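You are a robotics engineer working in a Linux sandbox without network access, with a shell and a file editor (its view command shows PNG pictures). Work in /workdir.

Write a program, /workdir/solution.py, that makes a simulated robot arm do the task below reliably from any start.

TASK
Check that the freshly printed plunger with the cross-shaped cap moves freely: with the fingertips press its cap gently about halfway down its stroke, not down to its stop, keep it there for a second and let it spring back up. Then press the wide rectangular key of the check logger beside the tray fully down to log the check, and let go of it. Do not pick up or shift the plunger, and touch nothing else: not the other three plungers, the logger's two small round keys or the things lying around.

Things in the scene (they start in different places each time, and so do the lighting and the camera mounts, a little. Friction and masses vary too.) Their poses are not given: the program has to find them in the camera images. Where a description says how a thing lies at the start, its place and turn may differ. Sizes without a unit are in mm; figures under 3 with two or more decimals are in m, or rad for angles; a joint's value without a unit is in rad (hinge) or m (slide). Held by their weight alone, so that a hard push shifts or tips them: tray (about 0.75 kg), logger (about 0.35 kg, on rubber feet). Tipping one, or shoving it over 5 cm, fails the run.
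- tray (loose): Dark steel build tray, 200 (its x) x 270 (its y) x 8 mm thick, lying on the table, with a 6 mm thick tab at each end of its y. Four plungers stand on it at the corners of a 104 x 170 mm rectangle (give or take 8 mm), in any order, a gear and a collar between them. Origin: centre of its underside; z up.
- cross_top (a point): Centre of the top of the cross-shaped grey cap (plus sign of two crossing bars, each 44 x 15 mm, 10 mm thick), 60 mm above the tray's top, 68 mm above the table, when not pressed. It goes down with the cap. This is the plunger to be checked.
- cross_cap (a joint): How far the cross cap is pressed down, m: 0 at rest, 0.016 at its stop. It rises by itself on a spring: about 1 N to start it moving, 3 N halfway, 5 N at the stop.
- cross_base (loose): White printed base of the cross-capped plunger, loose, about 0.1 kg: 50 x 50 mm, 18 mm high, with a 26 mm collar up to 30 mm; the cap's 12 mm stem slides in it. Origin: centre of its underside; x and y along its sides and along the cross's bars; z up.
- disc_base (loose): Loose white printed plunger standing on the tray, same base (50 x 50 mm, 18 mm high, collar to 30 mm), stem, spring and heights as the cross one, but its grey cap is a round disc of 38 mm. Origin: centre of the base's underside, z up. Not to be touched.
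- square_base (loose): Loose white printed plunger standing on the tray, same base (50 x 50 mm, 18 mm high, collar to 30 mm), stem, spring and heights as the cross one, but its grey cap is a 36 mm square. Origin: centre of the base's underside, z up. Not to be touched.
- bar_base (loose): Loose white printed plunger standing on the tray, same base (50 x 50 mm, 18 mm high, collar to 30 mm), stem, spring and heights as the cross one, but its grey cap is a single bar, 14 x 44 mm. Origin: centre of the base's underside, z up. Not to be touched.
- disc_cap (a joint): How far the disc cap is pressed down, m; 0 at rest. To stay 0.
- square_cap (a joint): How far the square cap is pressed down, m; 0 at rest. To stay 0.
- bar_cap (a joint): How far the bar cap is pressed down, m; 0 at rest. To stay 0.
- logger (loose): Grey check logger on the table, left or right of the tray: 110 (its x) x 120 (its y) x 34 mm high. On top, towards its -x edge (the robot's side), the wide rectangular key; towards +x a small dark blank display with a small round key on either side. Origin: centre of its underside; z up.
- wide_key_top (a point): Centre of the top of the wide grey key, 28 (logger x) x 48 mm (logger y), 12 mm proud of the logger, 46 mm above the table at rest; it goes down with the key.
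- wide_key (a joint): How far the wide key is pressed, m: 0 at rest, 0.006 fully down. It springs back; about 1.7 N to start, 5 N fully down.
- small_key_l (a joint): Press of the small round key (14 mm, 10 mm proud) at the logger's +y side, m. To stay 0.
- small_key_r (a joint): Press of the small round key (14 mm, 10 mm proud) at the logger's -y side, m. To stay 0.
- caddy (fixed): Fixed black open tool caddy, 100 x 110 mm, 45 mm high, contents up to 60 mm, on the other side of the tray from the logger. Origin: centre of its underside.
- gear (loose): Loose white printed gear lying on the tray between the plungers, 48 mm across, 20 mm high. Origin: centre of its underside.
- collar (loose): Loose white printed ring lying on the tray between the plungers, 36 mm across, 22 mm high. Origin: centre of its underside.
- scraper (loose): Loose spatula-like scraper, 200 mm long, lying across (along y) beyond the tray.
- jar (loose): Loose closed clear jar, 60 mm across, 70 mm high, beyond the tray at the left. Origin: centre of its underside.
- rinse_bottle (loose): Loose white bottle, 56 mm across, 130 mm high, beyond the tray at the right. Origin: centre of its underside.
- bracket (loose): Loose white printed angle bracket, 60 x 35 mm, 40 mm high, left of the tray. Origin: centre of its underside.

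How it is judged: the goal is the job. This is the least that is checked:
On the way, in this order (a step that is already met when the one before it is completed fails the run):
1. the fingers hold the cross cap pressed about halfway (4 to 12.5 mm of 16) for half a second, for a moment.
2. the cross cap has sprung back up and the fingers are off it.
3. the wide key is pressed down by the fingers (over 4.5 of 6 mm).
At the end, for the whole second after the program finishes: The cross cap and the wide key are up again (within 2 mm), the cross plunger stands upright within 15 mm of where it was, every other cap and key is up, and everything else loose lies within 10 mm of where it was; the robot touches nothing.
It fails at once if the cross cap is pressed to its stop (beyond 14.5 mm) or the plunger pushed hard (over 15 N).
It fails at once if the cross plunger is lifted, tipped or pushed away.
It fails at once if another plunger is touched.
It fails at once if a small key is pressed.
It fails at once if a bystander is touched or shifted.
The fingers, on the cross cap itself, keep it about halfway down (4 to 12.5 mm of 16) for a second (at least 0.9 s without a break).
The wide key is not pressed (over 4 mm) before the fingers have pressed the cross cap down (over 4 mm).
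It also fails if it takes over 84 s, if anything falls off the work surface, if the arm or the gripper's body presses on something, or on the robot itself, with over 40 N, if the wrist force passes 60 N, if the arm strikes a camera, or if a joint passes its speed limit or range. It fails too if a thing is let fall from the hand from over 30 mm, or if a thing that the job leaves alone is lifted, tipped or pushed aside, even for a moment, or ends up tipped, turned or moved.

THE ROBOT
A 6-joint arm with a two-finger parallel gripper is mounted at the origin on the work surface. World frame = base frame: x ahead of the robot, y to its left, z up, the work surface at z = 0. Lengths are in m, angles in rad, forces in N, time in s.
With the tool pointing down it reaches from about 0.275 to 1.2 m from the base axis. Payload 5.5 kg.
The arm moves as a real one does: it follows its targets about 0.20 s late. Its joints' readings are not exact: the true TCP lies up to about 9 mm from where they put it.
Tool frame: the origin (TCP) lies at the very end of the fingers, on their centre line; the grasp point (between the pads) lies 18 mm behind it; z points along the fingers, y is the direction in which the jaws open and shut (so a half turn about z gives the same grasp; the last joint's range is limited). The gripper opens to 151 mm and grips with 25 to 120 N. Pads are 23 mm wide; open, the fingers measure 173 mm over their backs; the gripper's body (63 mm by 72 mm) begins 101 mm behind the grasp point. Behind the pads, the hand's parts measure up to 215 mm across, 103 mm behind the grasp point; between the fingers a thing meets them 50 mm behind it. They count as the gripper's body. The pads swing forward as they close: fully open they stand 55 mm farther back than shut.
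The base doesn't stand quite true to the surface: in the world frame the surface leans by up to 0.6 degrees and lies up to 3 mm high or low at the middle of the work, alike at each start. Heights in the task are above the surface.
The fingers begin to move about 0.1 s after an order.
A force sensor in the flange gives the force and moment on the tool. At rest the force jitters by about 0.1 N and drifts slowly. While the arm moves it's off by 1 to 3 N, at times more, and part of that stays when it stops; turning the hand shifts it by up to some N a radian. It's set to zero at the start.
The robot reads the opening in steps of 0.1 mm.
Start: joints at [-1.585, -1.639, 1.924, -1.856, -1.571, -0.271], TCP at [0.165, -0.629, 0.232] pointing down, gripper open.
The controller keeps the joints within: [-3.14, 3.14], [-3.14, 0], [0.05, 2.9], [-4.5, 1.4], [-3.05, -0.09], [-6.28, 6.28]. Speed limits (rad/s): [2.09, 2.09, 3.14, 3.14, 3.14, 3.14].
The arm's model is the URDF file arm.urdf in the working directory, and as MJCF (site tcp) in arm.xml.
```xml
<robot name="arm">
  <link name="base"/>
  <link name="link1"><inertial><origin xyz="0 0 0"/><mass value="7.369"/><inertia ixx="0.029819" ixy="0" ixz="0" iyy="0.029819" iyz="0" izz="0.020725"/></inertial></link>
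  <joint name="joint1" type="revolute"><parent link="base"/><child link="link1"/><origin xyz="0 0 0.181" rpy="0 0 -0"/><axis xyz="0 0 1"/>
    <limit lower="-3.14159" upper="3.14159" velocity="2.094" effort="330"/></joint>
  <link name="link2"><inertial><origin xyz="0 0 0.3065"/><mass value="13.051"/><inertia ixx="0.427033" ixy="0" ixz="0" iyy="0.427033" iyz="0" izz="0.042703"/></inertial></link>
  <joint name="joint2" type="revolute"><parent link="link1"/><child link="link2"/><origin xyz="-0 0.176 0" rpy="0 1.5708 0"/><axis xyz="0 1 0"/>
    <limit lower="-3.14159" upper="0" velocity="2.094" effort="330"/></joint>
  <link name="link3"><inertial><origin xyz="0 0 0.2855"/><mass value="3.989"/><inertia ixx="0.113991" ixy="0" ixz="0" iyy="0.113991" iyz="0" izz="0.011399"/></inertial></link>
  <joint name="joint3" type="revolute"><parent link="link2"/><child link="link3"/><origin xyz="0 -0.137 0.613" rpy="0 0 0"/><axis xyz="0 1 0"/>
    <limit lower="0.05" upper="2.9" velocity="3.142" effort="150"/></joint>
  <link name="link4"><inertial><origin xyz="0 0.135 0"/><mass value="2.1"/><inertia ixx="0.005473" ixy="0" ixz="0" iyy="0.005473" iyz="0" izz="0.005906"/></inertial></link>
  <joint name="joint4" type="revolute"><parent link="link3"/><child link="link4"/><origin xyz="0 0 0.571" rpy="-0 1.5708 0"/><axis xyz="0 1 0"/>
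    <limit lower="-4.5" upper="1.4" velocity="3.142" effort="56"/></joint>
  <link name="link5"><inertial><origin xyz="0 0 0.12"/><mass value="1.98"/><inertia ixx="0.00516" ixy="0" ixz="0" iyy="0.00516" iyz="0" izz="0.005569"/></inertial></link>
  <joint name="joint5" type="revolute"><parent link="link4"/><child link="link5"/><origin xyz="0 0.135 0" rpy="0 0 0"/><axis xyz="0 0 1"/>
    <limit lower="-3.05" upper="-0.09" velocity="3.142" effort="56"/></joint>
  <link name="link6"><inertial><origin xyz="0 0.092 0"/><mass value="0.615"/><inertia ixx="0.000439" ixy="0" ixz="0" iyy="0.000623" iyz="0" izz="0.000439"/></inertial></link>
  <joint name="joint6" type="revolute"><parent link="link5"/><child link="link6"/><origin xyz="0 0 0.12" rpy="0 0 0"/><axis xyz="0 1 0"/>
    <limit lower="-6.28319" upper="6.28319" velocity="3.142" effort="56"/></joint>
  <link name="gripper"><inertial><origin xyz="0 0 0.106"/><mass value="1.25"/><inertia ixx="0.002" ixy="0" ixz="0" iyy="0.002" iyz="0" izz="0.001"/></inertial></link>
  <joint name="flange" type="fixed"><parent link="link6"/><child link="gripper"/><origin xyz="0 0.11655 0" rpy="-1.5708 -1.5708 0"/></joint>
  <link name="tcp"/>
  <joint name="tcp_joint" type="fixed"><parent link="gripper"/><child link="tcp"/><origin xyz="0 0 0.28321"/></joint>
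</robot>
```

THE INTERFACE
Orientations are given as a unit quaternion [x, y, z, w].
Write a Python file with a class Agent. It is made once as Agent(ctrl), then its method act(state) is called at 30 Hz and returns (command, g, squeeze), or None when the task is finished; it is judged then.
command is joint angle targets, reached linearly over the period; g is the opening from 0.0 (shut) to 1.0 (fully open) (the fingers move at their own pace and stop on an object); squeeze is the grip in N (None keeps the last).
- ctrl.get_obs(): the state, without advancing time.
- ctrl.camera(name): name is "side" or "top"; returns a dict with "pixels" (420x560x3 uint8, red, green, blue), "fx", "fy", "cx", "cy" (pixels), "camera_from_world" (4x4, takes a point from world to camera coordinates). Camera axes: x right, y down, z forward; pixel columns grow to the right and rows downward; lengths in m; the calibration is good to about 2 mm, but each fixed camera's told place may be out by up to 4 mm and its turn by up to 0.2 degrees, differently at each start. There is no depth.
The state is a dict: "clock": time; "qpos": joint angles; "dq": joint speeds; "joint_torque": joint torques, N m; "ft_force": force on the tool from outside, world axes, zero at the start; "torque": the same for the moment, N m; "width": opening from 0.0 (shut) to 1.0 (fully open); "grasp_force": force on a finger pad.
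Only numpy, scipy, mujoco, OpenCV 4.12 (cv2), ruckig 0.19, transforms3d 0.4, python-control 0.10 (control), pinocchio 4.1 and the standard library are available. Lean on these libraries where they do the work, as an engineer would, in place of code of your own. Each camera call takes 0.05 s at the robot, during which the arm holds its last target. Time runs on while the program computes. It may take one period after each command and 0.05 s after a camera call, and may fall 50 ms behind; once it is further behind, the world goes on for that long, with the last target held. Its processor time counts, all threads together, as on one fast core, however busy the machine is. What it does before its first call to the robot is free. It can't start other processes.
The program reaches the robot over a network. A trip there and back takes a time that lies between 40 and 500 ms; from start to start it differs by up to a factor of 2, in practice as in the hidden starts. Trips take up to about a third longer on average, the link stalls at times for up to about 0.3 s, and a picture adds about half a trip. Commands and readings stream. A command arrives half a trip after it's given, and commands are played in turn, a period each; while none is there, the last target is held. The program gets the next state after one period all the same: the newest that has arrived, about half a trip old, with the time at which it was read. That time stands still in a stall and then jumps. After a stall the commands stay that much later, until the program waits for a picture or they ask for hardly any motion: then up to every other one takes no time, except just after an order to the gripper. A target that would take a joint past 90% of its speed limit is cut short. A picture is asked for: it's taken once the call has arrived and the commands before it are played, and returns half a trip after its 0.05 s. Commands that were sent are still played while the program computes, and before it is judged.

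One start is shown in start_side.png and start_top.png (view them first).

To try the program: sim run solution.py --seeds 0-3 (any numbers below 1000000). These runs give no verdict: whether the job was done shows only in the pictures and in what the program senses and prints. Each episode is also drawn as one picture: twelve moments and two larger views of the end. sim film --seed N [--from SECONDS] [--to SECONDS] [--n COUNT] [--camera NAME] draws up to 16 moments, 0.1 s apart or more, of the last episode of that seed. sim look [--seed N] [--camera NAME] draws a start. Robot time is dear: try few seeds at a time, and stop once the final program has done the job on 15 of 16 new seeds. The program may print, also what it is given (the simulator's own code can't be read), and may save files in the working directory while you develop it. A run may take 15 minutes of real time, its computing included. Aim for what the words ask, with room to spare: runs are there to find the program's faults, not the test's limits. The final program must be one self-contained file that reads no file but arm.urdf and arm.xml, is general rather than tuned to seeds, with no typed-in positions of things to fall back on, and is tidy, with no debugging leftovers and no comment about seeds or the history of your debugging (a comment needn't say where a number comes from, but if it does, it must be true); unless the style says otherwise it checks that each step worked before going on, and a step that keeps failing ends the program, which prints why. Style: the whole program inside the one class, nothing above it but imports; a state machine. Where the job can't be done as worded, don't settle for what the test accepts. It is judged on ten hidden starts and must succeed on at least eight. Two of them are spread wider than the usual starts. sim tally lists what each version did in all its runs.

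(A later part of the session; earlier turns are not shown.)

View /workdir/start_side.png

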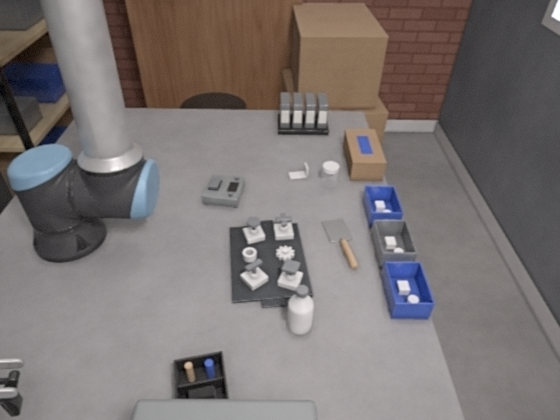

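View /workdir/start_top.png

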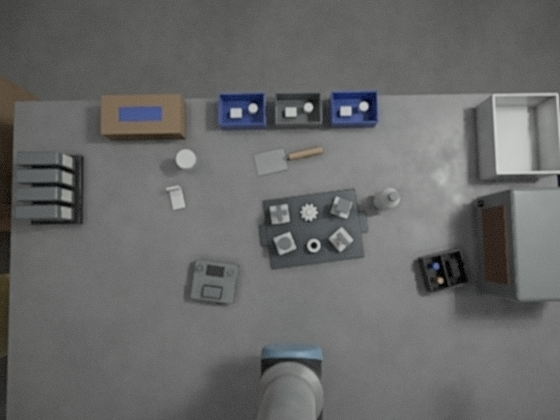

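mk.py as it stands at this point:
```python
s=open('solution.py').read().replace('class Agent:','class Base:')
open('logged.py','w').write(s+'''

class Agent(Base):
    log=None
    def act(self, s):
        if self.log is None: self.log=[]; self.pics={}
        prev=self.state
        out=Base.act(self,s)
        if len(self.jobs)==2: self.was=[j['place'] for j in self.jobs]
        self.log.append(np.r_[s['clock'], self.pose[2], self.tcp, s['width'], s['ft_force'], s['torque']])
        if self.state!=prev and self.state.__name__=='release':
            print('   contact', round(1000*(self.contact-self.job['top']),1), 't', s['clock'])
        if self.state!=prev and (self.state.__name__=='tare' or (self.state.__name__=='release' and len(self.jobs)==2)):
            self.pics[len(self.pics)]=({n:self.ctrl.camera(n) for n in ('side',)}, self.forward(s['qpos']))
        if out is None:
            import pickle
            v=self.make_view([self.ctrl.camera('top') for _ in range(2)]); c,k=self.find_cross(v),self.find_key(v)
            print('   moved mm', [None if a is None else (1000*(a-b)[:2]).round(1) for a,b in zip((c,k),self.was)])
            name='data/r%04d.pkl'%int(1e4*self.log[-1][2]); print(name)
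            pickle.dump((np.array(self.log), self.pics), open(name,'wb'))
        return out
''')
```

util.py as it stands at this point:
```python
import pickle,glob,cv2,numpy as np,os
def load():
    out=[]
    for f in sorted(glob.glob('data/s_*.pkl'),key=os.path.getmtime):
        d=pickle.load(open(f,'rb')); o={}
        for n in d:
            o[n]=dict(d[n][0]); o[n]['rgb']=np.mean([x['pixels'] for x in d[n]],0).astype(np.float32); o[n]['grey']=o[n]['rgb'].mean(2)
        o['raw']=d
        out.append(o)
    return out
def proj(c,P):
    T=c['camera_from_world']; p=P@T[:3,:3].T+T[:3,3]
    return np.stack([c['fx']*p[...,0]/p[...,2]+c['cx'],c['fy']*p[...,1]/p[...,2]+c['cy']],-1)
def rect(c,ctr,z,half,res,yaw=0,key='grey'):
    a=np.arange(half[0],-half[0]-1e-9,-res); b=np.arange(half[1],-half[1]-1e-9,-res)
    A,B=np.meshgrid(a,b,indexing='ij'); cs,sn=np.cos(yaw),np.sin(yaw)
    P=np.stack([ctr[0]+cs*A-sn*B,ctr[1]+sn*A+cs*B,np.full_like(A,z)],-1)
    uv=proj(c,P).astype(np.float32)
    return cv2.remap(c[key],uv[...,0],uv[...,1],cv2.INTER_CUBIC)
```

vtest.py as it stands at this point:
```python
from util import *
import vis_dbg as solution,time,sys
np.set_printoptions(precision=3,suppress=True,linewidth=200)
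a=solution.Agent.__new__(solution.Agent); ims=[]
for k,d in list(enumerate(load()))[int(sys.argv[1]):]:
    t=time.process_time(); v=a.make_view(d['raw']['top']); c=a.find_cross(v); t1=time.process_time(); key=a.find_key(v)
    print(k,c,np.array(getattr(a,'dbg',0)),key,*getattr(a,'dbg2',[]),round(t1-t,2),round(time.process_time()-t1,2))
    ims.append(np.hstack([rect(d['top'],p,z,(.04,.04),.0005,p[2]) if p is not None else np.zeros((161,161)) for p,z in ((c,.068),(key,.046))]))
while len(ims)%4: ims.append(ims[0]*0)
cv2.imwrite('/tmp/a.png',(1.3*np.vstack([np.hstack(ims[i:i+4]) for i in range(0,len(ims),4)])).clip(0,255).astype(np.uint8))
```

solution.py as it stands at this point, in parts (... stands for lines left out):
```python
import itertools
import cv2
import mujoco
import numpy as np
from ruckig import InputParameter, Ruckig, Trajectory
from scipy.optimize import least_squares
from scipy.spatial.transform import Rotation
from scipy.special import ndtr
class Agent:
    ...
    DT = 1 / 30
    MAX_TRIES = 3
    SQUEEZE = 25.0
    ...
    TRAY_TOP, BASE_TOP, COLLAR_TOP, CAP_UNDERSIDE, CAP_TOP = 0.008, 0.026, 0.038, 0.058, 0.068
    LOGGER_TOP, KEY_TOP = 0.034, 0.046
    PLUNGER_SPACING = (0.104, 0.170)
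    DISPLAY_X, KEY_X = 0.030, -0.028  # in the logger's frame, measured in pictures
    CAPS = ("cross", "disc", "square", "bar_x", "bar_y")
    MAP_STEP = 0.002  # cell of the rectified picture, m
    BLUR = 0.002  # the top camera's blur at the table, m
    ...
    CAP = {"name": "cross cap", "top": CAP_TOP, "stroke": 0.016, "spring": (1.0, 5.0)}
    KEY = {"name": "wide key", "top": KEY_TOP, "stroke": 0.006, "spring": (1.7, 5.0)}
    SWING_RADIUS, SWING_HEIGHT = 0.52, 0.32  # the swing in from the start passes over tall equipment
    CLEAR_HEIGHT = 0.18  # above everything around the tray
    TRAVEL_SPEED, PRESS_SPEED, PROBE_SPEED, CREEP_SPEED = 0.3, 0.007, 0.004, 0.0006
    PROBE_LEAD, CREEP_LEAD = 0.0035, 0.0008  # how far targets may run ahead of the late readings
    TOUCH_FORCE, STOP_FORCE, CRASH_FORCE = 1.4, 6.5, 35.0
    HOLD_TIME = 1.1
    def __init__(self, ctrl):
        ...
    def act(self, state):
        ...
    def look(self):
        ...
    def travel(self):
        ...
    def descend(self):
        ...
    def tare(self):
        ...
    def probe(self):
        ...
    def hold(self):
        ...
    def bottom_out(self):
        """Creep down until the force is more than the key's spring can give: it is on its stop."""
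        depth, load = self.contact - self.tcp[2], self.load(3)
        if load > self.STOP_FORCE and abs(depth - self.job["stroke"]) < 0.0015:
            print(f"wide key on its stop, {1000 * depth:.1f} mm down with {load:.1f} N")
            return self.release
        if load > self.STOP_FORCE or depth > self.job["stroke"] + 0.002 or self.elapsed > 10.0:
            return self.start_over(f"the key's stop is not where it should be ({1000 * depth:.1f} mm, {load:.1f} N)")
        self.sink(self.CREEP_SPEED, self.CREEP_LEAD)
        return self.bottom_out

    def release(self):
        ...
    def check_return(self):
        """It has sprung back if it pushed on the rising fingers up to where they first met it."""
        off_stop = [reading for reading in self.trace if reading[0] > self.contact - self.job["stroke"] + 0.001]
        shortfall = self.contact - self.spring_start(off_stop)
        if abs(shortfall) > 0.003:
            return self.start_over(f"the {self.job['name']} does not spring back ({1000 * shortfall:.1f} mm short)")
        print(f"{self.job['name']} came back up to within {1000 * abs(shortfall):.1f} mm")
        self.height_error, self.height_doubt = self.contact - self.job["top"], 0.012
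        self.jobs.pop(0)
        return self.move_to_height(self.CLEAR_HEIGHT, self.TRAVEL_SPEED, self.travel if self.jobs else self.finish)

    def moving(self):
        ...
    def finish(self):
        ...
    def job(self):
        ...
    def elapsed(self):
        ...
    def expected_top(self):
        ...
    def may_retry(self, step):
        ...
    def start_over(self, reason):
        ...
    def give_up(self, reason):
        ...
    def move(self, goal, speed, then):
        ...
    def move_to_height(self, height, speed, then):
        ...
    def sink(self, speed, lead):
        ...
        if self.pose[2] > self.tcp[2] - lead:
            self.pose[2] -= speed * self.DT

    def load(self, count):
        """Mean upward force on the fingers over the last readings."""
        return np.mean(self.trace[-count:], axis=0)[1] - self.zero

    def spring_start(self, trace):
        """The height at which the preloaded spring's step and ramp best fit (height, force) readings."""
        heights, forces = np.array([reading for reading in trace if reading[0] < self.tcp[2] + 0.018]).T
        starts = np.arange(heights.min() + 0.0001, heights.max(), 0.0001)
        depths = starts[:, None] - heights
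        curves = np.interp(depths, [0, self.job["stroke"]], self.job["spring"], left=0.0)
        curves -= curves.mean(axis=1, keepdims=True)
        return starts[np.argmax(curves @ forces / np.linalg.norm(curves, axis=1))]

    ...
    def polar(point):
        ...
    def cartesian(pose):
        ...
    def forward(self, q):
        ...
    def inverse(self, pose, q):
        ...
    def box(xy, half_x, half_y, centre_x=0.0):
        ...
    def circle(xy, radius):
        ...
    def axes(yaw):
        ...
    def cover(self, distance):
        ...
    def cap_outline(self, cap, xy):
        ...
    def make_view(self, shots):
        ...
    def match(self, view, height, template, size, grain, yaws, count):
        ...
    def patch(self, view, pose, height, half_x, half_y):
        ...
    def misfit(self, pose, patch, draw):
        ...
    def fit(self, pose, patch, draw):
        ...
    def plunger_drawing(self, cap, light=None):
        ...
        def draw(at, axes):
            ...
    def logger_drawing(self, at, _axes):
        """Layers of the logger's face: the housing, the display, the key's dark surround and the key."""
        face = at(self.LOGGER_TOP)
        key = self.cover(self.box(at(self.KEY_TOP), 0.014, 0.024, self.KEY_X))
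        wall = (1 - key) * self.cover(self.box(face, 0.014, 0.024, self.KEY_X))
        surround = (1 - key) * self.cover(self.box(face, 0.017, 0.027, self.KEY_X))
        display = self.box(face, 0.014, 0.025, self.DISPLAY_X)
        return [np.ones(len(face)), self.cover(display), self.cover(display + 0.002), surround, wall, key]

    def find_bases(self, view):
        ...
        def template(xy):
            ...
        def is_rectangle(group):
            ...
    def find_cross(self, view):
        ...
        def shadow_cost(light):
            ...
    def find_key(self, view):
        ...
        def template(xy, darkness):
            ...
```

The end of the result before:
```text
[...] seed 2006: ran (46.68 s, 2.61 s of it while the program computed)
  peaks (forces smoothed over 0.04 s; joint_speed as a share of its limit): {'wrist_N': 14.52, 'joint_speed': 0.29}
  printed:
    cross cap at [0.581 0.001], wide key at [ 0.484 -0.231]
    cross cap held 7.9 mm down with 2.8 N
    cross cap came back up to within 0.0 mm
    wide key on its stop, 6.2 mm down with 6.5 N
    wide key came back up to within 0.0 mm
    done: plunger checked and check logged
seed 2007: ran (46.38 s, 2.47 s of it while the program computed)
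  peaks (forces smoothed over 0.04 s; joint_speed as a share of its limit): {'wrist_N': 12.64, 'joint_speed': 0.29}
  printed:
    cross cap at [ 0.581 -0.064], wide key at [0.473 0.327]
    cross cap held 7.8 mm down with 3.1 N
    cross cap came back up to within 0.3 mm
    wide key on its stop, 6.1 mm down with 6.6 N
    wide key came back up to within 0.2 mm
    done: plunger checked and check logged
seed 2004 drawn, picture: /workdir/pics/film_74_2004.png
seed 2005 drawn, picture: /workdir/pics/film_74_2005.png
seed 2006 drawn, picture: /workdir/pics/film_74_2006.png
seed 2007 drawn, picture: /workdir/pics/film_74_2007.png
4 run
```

```bash
cd /workdir; sed -i "s/if self.state!=prev and (self.state.__name__=='tare'.*/if False:/" mk.py; python mk.py; sim run logged.py --seeds 2003-2004 | grep -v drawn; cat > rel.py <<'E'
import pickle,glob,numpy as np,matplotlib,os; matplotlib.use('Agg'); import matplotlib.pyplot as plt
fs=sorted(glob.glob('data/r*.pkl'),key=os.path.getmtime); f,ax=plt.subplots(4,4,figsize=(18,13)); ax=ax.ravel()
for k,fn in enumerate(fs[-8:]):
    L,_=pickle.load(open(fn,'rb'))
    for a,m in ((ax[2*k],(L[:,4]<.075)&(np.hypot(*(L[:,2:4]-L[-1,2:4]).T)>.02)),(ax[2*k+1],(L[:,4]<.05)&(np.hypot(*(L[:,2:4]-L[-1,2:4]).T)<.02))):
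        M=L[m]; up=np.gradient(M[:,4])>3e-5
        a.plot(M[~up,4]*1e3,M[~up,8],'b.',M[up,4]*1e3,M[up,8],'r.',ms=3); a.grid(); a.set_ylim(-1.5,6); a.set_title(fn)
plt.tight_layout(); plt.savefig('/tmp/a.png')
E
python rel.py
```

View /tmp/a.png

```text
seed 2003: ran (52.4 s, 5.05 s of it while the program computed)
  peaks (forces smoothed over 0.04 s; joint_speed as a share of its limit): {'wrist_N': 13.45, 'joint_speed': 0.3}
  printed:
    cross cap at [0.672 0.101], wide key at [ 0.529 -0.356]
    cross cap held 7.9 mm down with 3.0 N
       contact -8.4 t 23.3
    cross cap came back up to within 0.4 mm
    wide key on its stop, 7.1 mm down with 6.6 N
       contact -8.3 t 42.45
    wide key came back up to within 1.0 mm
    done: plunger checked and check logged
       moved mm [array([0.3, 0.2]), array([-0. , -0.4])]
    data/r5288.pkl
seed 2004: ran (64.63 s, 5.08 s of it while the program computed)
  peaks (forces smoothed over 0.04 s; joint_speed as a share of its limit): {'wrist_N': 13.15, 'joint_speed': 0.29}
  printed:
    cross cap at [ 0.572 -0.041], wide key at [0.482 0.398]
    cross cap held 7.8 mm down with 3.0 N
       contact -7.8 t 22.7333
    trying again: the cross cap does not spring back (3.4 mm short)
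    cross cap held 7.9 mm down with 2.8 N
       contact -7.8 t 38.3667
    cross cap came back up to within 0.3 mm
    wide key on its stop, 6.1 mm down with 6.8 N
       contact -4.7 t 55.0333
    wide key came back up to within 0.1 mm
    done: plunger checked and check logged
       moved mm [array([0.1, 0. ]), array([ 0., -0.])]
    data/r4825.pkl
2 run
```

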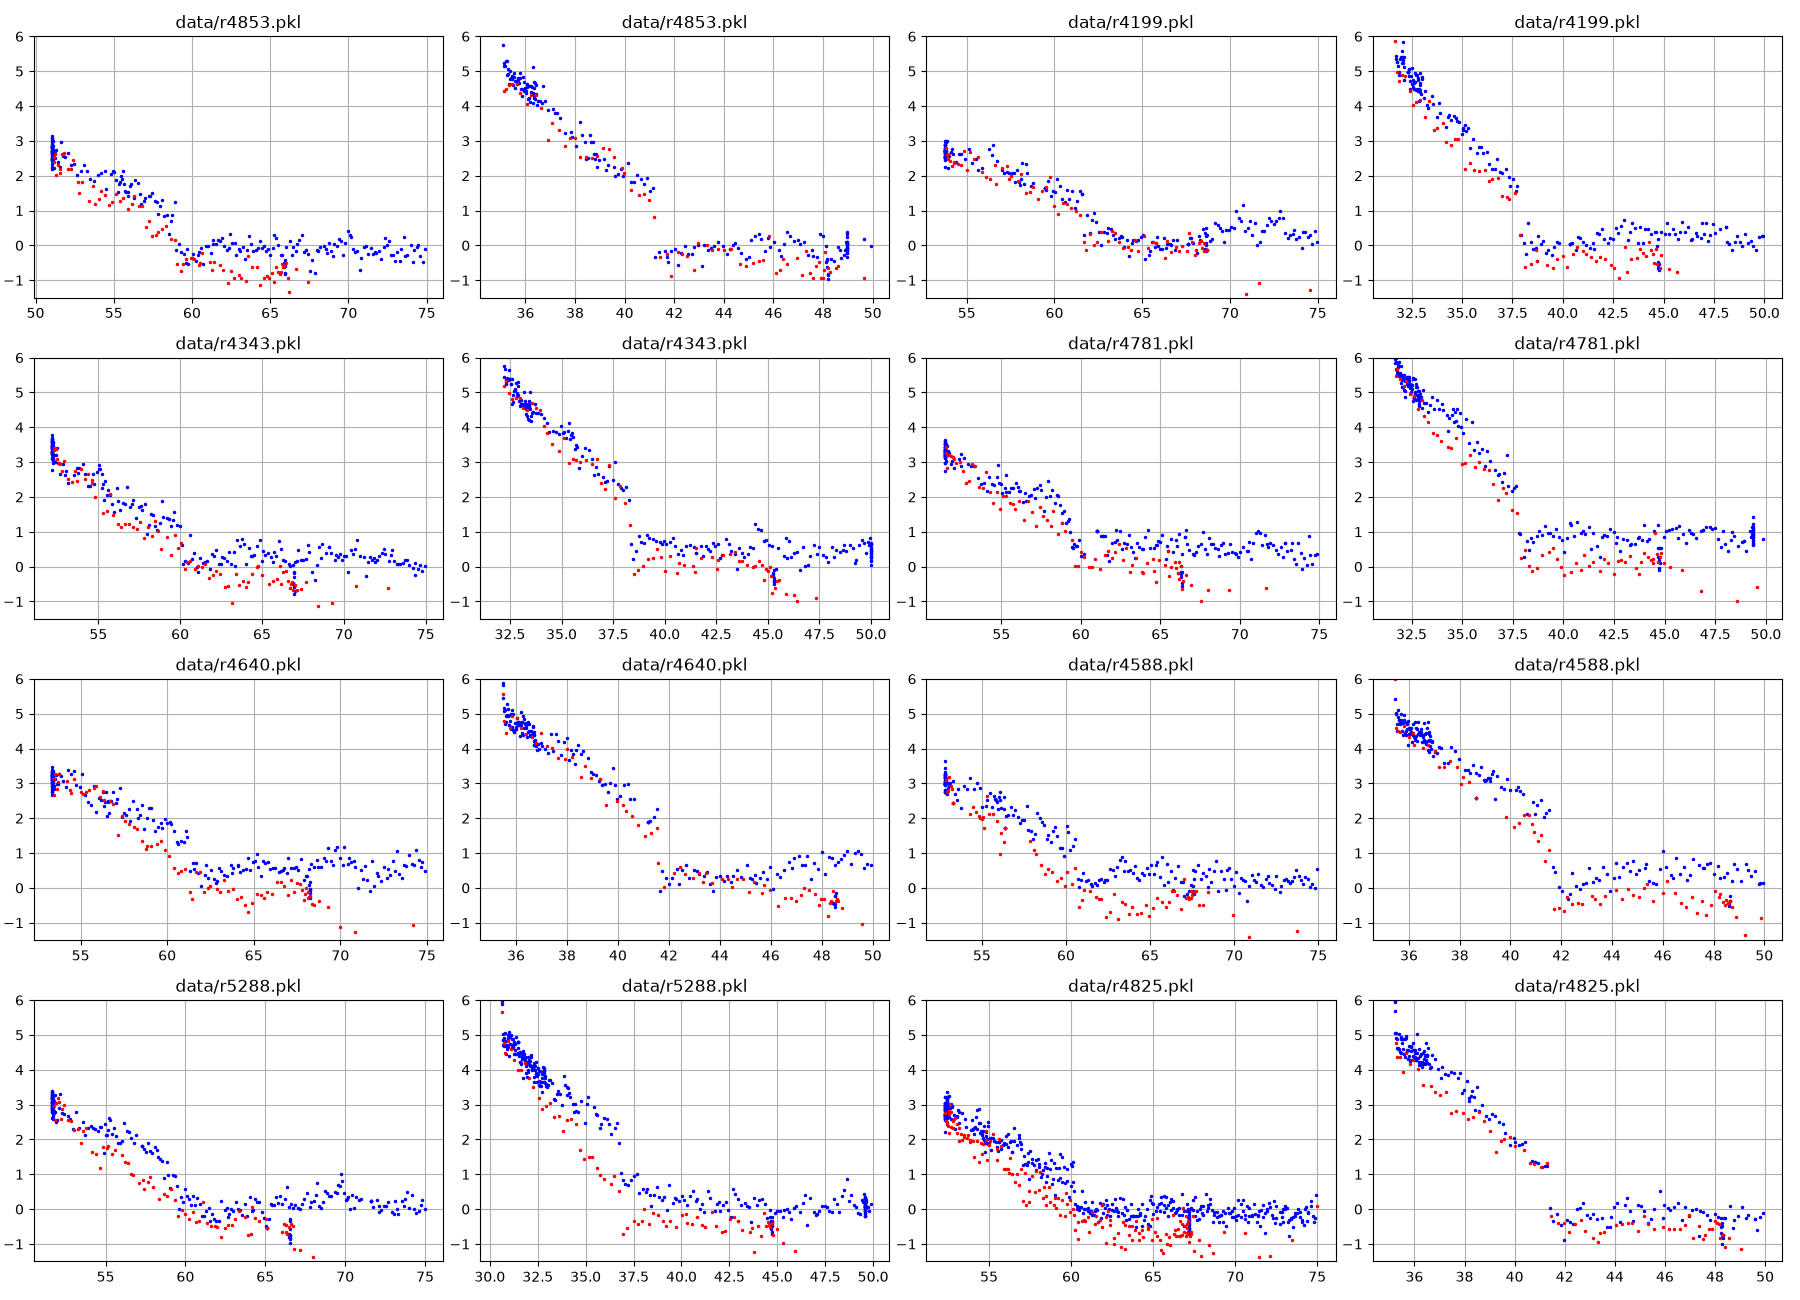

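```bash
cd /workdir; cat > rel2.py <<'E'
import pickle,glob,numpy as np,os
np.set_printoptions(precision=1,suppress=True,linewidth=200)
def ss(h,f,st,sp,share):
    starts=np.arange(h.min()+1e-4,h.max(),1e-4); c=np.interp(starts[:,None]-h,[0,st],np.array(sp)-(1-share)*sp[0],left=0); c-=c.mean(1,keepdims=True)
    return starts[np.argmax(c@f/np.linalg.norm(c,axis=1))]
for fn in sorted(glob.glob('data/r*.pkl'),key=os.path.getmtime):
    L,_=pickle.load(open(fn,'rb')); L=L[np.r_[True,np.diff(L[:,0])>0]]; z=L[:,4]; i=1
    while i<len(L):
        if z[i]<.07 and z[i]==z[max(0,i-90):i+90].min():
            key=z[i]<.045; st,sp=((.006,(1.7,5)) if key else (.016,(1,5)))
            a=i
            while z[a]<z[i]+.018 and a>i-400: a-=1
            D=L[a:i]; D=D[D[:,4]>z[i]+(.0005 if key else -1)]; c=ss(D[:,4],D[:,8],st,sp,1)
            b=i
            while z[b]<c+.0063: b+=1
            U=L[i:b+5]; U=U[U[:,4]>c-st+.001]
            print(fn,'key' if key else 'cap',round(1e3*(c-z[i]),1),np.array([1e3*(c-ss(U[:,4],U[:,8],st,sp,s)) for s in (1,.6,.4,.2,0)])); i+=90
        i+=1
E
python rel2.py | sort -k2,2
```

```text
data/r4199.pkl cap 7.9 [ 0.   0.   0.  -2.1 -2.7]
data/r4343.pkl cap 7.8 [-0.1 -0.1 -0.1 -0.7 -1.7]
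data/r4588.pkl cap 7.8 [ 1.4  0.   0.  -0.1 -1. ]
data/r4640.pkl cap 7.9 [ 0.8  0.2  0.  -0.8 -1.7]
data/r4781.pkl cap 7.9 [-0.1 -0.1 -0.3 -1.  -1.7]
data/r4825.pkl cap 7.8 [3.4 1.9 1.1 0.9 0.1]
data/r4825.pkl cap 7.9 [ 0.3  0.  -0.1 -1.8 -2.1]
data/r4853.pkl cap 7.9 [ 0.   0.  -0.3 -1.7 -2.3]
data/r5288.pkl cap 7.8 [ 0.3  0.1  0.1 -0.4 -1.2]
data/r4199.pkl key 6.3 [ 0.1 -0.3 -0.3 -0.6 -1.2]
data/r4343.pkl key 6.3 [-0.1 -0.2 -0.2 -0.7 -1.5]
data/r4588.pkl key 6.3 [ 0.1 -0.  -0.  -0.4 -1.1]
data/r4640.pkl key 6.3 [-0.  -0.1 -0.1 -1.4 -1.7]
data/r4781.pkl key 6.2 [-0.  -0.1 -0.1 -0.7 -1.3]
data/r4825.pkl key 6.3 [-0.1 -0.1 -0.3 -0.8 -1.6]
data/r4853.pkl key 6.3 [-0.  -0.1 -0.1 -0.6 -1.4]
data/r5288.pkl key 6.5 [ 0.2  0.2  0.1  0.1 -0.7]
```

```bash
cd /workdir; python - <<'E'
s=open('solution.py').read()
def r(a,b):
    global s
    assert a in s,a
    s=s.replace(a,b)
r('''    def spring_start(self, trace):
        """The height at which the preloaded spring's step and ramp best fit (height, force) readings."""
''','''    def spring_start(self, trace, smear=0.0):
        """The height at which the preloaded spring's step and ramp best fit (height, force) readings.

        `smear` is the share of the step that is not expected to show in the readings.
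        """
        spring = np.array(self.job["spring"]) - smear * self.job["spring"][0]
''')
r('''[0, self.job["stroke"]], self.job["spring"], left''','''[0, self.job["stroke"]], spring, left''')
r('''        shortfall = self.contact - self.spring_start(off_stop)
''','''        # The sensor's offset shifts as the arm reverses, which smears the spring's step.
        shortfall = self.contact - self.spring_start(off_stop, smear=0.5)
''')
r('''        depth, load = self.contact - self.tcp[2], self.load(3)
''','''        self.contact = self.spring_start([reading for reading in self.trace if reading[0] > self.tcp[2] + 0.0005])
        depth, load = self.contact - self.tcp[2], self.load(3)
''')
r('''abs(depth - self.job["stroke"]) < 0.0015:''','''abs(depth - self.job["stroke"]) < 0.002:''')
r('''"""Layers of the logger's face: the housing, the display, the key's dark surround and the key."""''','''"""Layers of the logger's face: housing, display and its rim, and the key's surround, wall and top."""''')
open('solution.py','w').write(s)
E
sim run solution.py --seeds 3000-3003; sim run solution.py --seeds 3004-3007
```

```text
seed 3000: ran (45.59 s, 2.51 s of it while the program computed)
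  peaks (forces smoothed over 0.04 s; joint_speed as a share of its limit): {'wrist_N': 14.23, 'joint_speed': 0.29}
  printed:
    cross cap at [ 0.559 -0.006], wide key at [ 0.404 -0.38 ]
    cross cap held 7.9 mm down with 2.8 N
    cross cap came back up to within 0.1 mm
    wide key on its stop, 6.1 mm down with 6.8 N
    wide key came back up to within 0.2 mm
    done: plunger checked and check logged
seed 3001: ran (45.33 s, 2.3 s of it while the program computed)
  peaks (forces smoothed over 0.04 s; joint_speed as a share of its limit): {'wrist_N': 12.26, 'joint_speed': 0.29}
  printed:
    cross cap at [ 0.496 -0.075], wide key at [ 0.366 -0.331]
    cross cap held 7.9 mm down with 2.7 N
    cross cap came back up to within 0.4 mm
    wide key on its stop, 6.1 mm down with 6.5 N
    wide key came back up to within 0.0 mm
    done: plunger checked and check logged
seed 3002: ran (45.62 s, 2.14 s of it while the program computed)
  peaks (forces smoothed over 0.04 s; joint_speed as a share of its limit): {'wrist_N': 13.26, 'joint_speed': 0.3}
  printed:
    cross cap at [0.545 0.004], wide key at [0.488 0.401]
    cross cap held 7.9 mm down with 2.7 N
    cross cap came back up to within 0.1 mm
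    wide key on its stop, 6.2 mm down with 6.6 N
    wide key came back up to within 0.0 mm
    done: plunger checked and check logged
seed 3003: ran (47.8 s, 2.26 s of it while the program computed)
  peaks (forces smoothed over 0.04 s; joint_speed as a share of its limit): {'wrist_N': 14.48, 'joint_speed': 0.32}
  printed:
    cross cap at [0.655 0.238], wide key at [ 0.501 -0.176]
    cross cap held 7.8 mm down with 2.8 N
    cross cap came back up to within 0.2 mm
    wide key on its stop, 6.1 mm down with 6.6 N
    wide key came back up to within 0.0 mm
    done: plunger checked and check logged
seed 3000 drawn, picture: /workdir/pics/film_80_3000.png
seed 3001 drawn, picture: /workdir/pics/film_80_3001.png
seed 3002 drawn, picture: /workdir/pics/film_80_3002.png
seed 3003 drawn, picture: /workdir/pics/film_80_3003.png
4 run
seed 3004: ran (44.83 s, 2.26 s of it while the program computed)
  peaks (forces smoothed over 0.04 s; joint_speed as a share of its limit): {'wrist_N': 14.11, 'joint_speed': 0.31}
  printed:
    cross cap at [ 0.618 -0.037], wide key at [ 0.399 -0.289]
    cross cap held 7.8 mm down with 3.1 N
    cross cap came back up to within 0.2 mm
    wide key on its stop, 6.0 mm down with 6.7 N
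    wide key came back up to within 0.3 mm
    done: plunger checked and check logged
seed 3005: ran (45.62 s, 2.28 s of it while the program computed)
  peaks (forces smoothed over 0.04 s; joint_speed as a share of its limit): {'wrist_N': 14.35, 'joint_speed': 0.3}
  printed:
    cross cap at [ 0.639 -0.117], wide key at [0.49  0.232]
    cross cap held 7.9 mm down with 2.7 N
    cross cap came back up to within 0.1 mm
    wide key on its stop, 6.1 mm down with 6.8 N
    wide key came back up to within 0.0 mm
    done: plunger checked and check logged
seed 3006: ran (47.48 s, 2.23 s of it while the program computed)
  peaks (forces smoothed over 0.04 s; joint_speed as a share of its limit): {'wrist_N': 13.19, 'joint_speed': 0.3}
  printed:
    cross cap at [0.651 0.061], wide key at [ 0.517 -0.311]
    cross cap held 8.1 mm down with 2.7 N
    cross cap came back up to within 0.4 mm
    wide key on its stop, 6.3 mm down with 6.9 N
    wide key came back up to within 0.1 mm
    done: plunger checked and check logged
seed 3007: ran (45.36 s, 2.3 s of it while the program computed)
  peaks (forces smoothed over 0.04 s; joint_speed as a share of its limit): {'wrist_N': 12.79, 'joint_speed': 0.3}
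  printed:
    cross cap at [0.656 0.095], wide key at [ 0.471 -0.34 ]
    cross cap held 7.8 mm down with 3.0 N
    cross cap came back up to within 0.5 mm
    wide key on its stop, 6.2 mm down with 6.6 N
    wide key came back up to within 0.0 mm
    done: plunger checked and check logged
seed 3004 drawn, picture: /workdir/pics/film_84_3004.png
seed 3005 drawn, picture: /workdir/pics/film_84_3005.png
seed 3006 drawn, picture: /workdir/pics/film_84_3006.png
seed 3007 drawn, picture: /workdir/pics/film_84_3007.png
4 run
```

```bash
cd /workdir; (sim run solution.py --seeds 3008-3011; sim run solution.py --seeds 3012-3015) | grep -v -E "drawn|printed"; python - <<'E'
import cv2,glob,re,numpy as np
ims=[]
for s in range(3000,3016):
    im=cv2.imread(glob.glob(f'pics/film_*_{s}.png')[0])
    t=im[675:,:600][130:330,130:500]; ims.append(cv2.resize(t,None,fx=1.3,fy=1.3,interpolation=cv2.INTER_CUBIC))
cv2.imwrite('/tmp/a.png',np.vstack([np.hstack(ims[i:i+4]) for i in range(0,16,4)]))
ims=[]
for s in range(3000,3016):
    im=cv2.imread(glob.glob(f'pics/film_*_{s}.png')[0])
    ims.append(cv2.resize(np.hstack([im[:225,:300][85:185,115:205],im[225:450,300:600][85:185,115:205]]),None,fx=2.7,fy=2.7,interpolation=cv2.INTER_CUBIC))
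cv2.imwrite('/tmp/b.png',np.vstack([np.hstack(ims[i:i+4]) for i in range(0,16,4)]))
E
sim tally
```

View /tmp/a.png

View /tmp/b.png

```text
seed 3008: ran (45.01 s, 2.58 s of it while the program computed)
  peaks (forces smoothed over 0.04 s; joint_speed as a share of its limit): {'wrist_N': 9.67, 'joint_speed': 0.29}
    cross cap at [0.559 0.002], wide key at [ 0.477 -0.417]
    cross cap held 7.8 mm down with 2.8 N
    cross cap came back up to within 0.6 mm
    wide key on its stop, 6.1 mm down with 6.5 N
    wide key came back up to within 0.2 mm
    done: plunger checked and check logged
seed 3009: ran (45.59 s, 2.74 s of it while the program computed)
  peaks (forces smoothed over 0.04 s; joint_speed as a share of its limit): {'wrist_N': 14.25, 'joint_speed': 0.29}
    cross cap at [ 0.529 -0.003], wide key at [0.346 0.276]
    cross cap held 7.9 mm down with 3.0 N
    cross cap came back up to within 0.8 mm
    wide key on its stop, 6.1 mm down with 6.8 N
    wide key came back up to within 0.1 mm
    done: plunger checked and check logged
seed 3010: ran (44.17 s, 2.4 s of it while the program computed)
  peaks (forces smoothed over 0.04 s; joint_speed as a share of its limit): {'wrist_N': 12.42, 'joint_speed': 0.31}
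    cross cap at [ 0.536 -0.062], wide key at [0.495 0.339]
    cross cap held 7.9 mm down with 3.1 N
    cross cap came back up to within 0.1 mm
    wide key on its stop, 6.1 mm down with 6.8 N
    wide key came back up to within 0.1 mm
    done: plunger checked and check logged
seed 3011: ran (45.52 s, 2.39 s of it while the program computed)
  peaks (forces smoothed over 0.04 s; joint_speed as a share of its limit): {'wrist_N': 14.06, 'joint_speed': 0.31}
    cross cap at [0.626 0.122], wide key at [ 0.426 -0.287]
    cross cap held 7.9 mm down with 2.8 N
    cross cap came back up to within 0.3 mm
    wide key on its stop, 6.2 mm down with 7.0 N
    wide key came back up to within 0.1 mm
    done: plunger checked and check logged
4 run
seed 3012: ran (46.03 s, 2.58 s of it while the program computed)
  peaks (forces smoothed over 0.04 s; joint_speed as a share of its limit): {'wrist_N': 14.45, 'joint_speed': 0.3}
    cross cap at [ 0.618 -0.066], wide key at [0.452 0.349]
    cross cap held 7.9 mm down with 2.7 N
    cross cap came back up to within 0.0 mm
    wide key on its stop, 6.2 mm down with 6.7 N
    wide key came back up to within 0.0 mm
    done: plunger checked and check logged
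seed 3013: ran (46.45 s, 2.52 s of it while the program computed)
  peaks (forces smoothed over 0.04 s; joint_speed as a share of its limit): {'wrist_N': 12.06, 'joint_speed': 0.29}
    cross cap at [0.553 0.197], wide key at [ 0.517 -0.215]
    cross cap held 7.8 mm down with 2.7 N
    cross cap came back up to within 0.1 mm
    wide key on its stop, 6.2 mm down with 6.9 N
    wide key came back up to within 0.0 mm
    done: plunger checked and check logged
seed 3014: ran (42.5 s, 2.2 s of it while the program computed)
  peaks (forces smoothed over 0.04 s; joint_speed as a share of its limit): {'wrist_N': 12.89, 'joint_speed': 0.33}
    cross cap at [ 0.612 -0.201], wide key at [0.383 0.233]
    cross cap held 7.8 mm down with 2.5 N
    cross cap came back up to within 0.1 mm
    wide key on its stop, 6.0 mm down with 6.7 N
    wide key came back up to within 0.1 mm
    done: plunger checked and check logged
seed 3015: ran (44.43 s, 2.27 s of it while the program computed)
  peaks (forces smoothed over 0.04 s; joint_speed as a share of its limit): {'wrist_N': 12.33, 'joint_speed': 0.3}
    cross cap at [0.652 0.112], wide key at [ 0.497 -0.279]
    cross cap held 7.8 mm down with 2.7 N
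    cross cap came back up to within 0.0 mm
    wide key on its stop, 6.1 mm down with 6.6 N
    wide key came back up to within 0.1 mm
    done: plunger checked and check logged
4 run
version 1, grab.py: 2 runs, on seeds 0-1; peak wrist force 0 N, highest fall 0 mm, largest shift of a thing to be left alone 0 mm
version 2, grab.py: 14 runs, on seeds 2-15; peak wrist force 0 N, highest fall 0 mm, largest shift of a thing to be left alone 0 mm
version 3, exp.py: 1 runs, on seeds 0; peak wrist force 19 N, highest fall 0 mm, largest shift of a thing to be left alone 0 mm
version 4, logged.py: 3 runs, on seeds 1-3; peak wrist force 16 N, highest fall 0 mm, largest shift of a thing to be left alone 0 mm
version 5, grab.py: 40 runs, on seeds 100-139; peak wrist force 0 N, highest fall 0 mm, largest shift of a thing to be left alone 0 mm
version 6, logged.py: 3 runs, on seeds 13,106,126; peak wrist force 14 N, highest fall 0 mm, largest shift of a thing to be left alone 0 mm
version 7, solution.py: 11 runs, on seeds 107,125,127,2000-2007; peak wrist force 16 N, highest fall 0 mm, largest shift of a thing to be left alone 0 mm
version 8, logged.py: 2 runs, on seeds 2003-2004; peak wrist force 13 N, highest fall 0 mm, largest shift of a thing to be left alone 0 mm
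version 9, solution.py as it stands: 16 runs, on seeds 3000-3015; peak wrist force 14 N, highest fall 0 mm, largest shift of a thing to be left alone 0 mm
```

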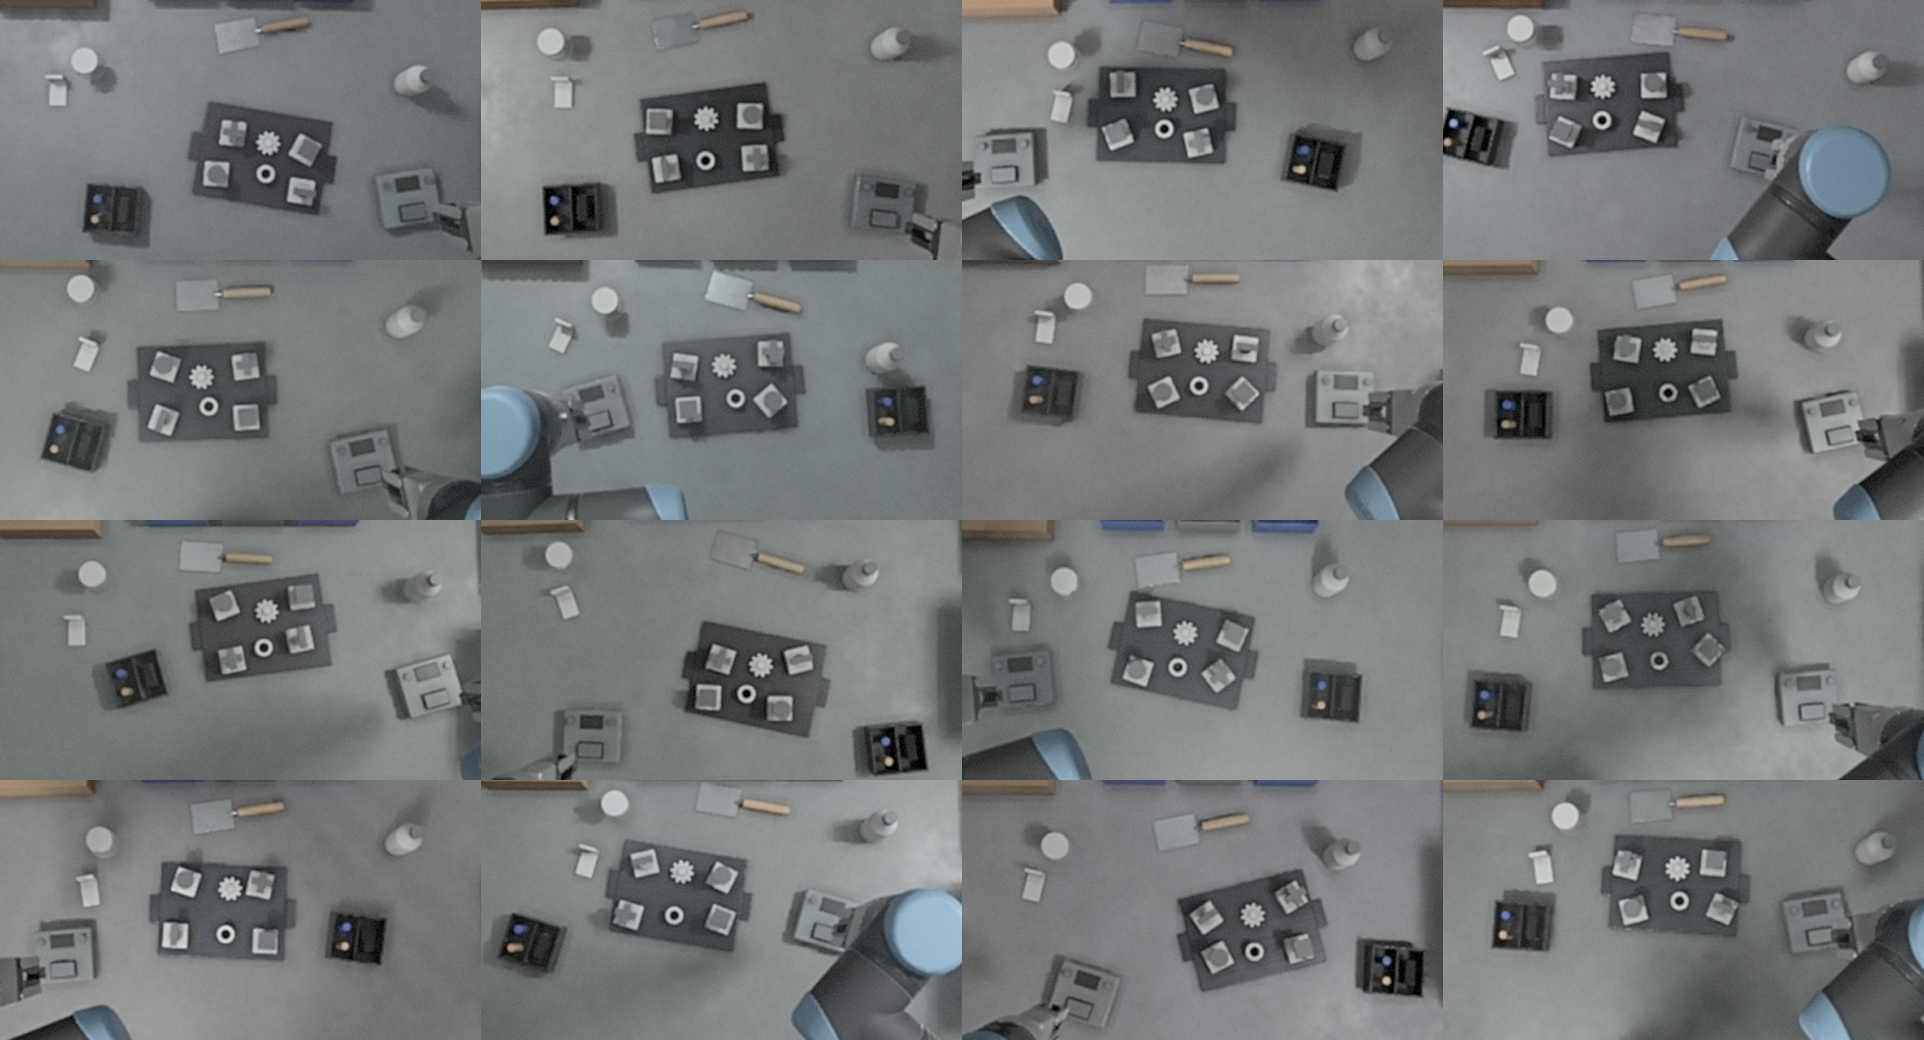

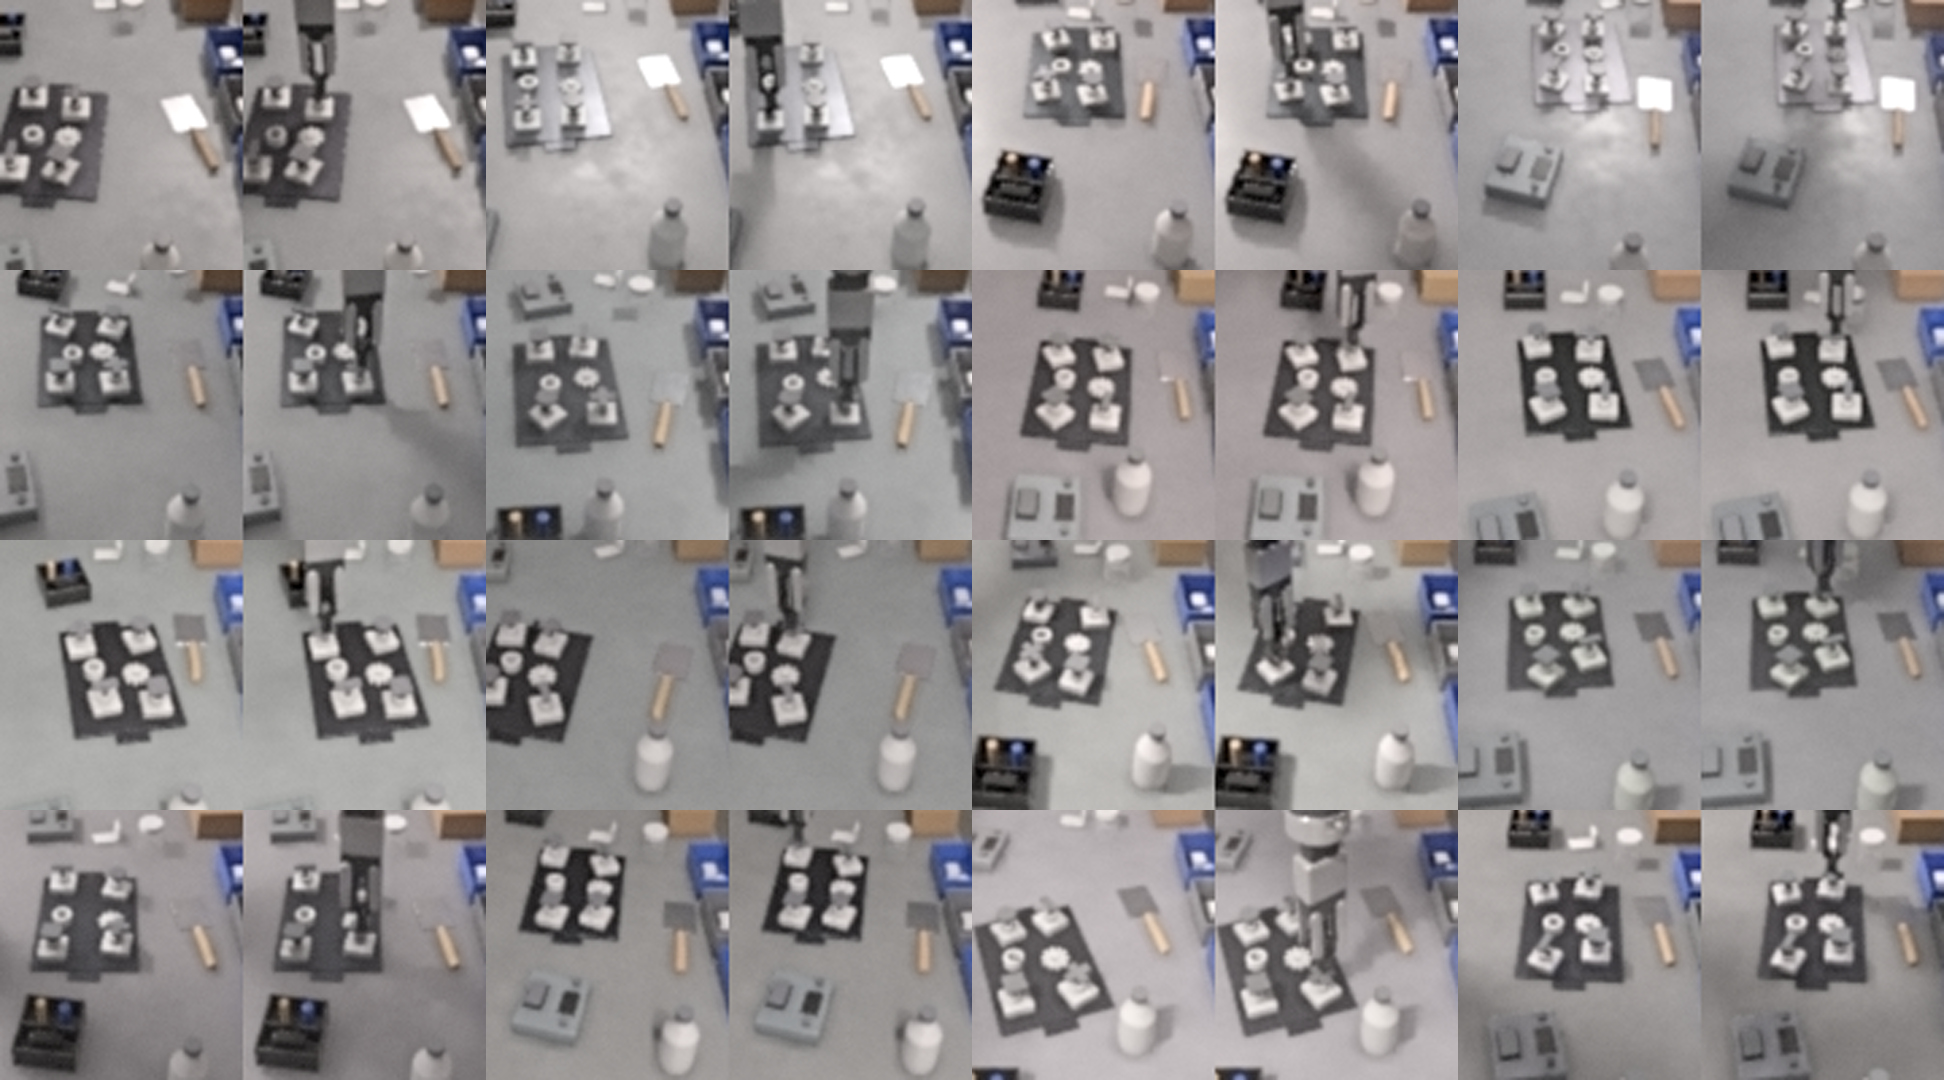

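```bash
cd /workdir; python - <<'E'
from util import *
c=load()[0]['top']
P=[(.559,-.006),(.496,-.075),(.545,.004),(.655,.238),(.618,-.037),(.639,-.117),(.651,.061),(.656,.095),(.559,.002),(.529,-.003),(.536,-.062),(.626,.122),(.618,-.066),(.553,.197),(.612,-.201),(.652,.112)]
ims=[]
for s,p in zip(range(3000,3016),P):
    im=cv2.imread(glob.glob(f'pics/film_*_{s}.png')[0])[675:,:600]
    uv=proj(c,np.array([*p,.05]))*600/560
    t=cv2.resize(cv2.getRectSubPix(im,(56,56),tuple(map(float,uv))),None,fx=6,fy=6,interpolation=cv2.INTER_CUBIC)
    ims.append(cv2.normalize(t,None,0,255,cv2.NORM_MINMAX))
cv2.imwrite('/tmp/a.png',np.vstack([np.hstack(ims[i:i+4]) for i in range(0,16,4)]))
E
mkdir -p dev; mv grab.py mont.py util.py det.py fit.py tune.py lg.py vtest.py exp.py pl.py pl2.py mk.py logged.py vis_*.py cmp*.py rel*.py data dev/; rm -rf __pycache__; ls; grep -n -i -E "dbg|seed" solution.py; awk 'length>120' solution.py
```

View /tmp/a.png

```text
arm.urdf
arm.xml
dev
pics
solution.py
start_side.png
start_top.png
```

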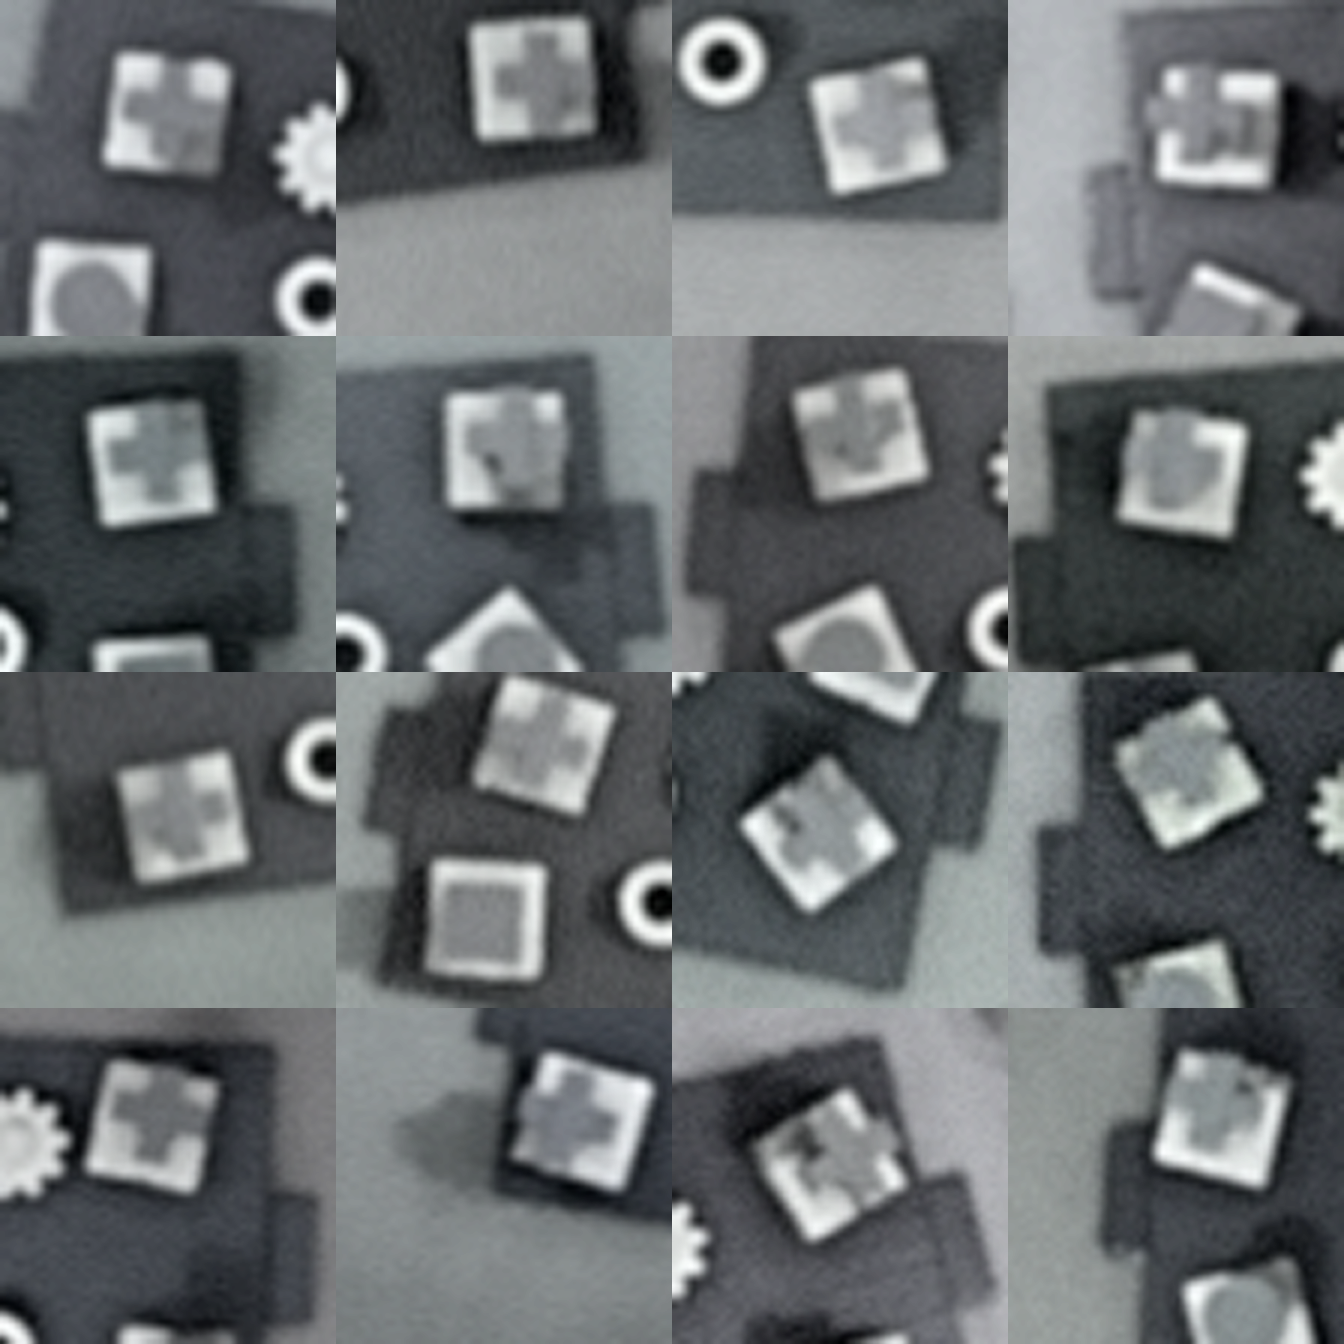

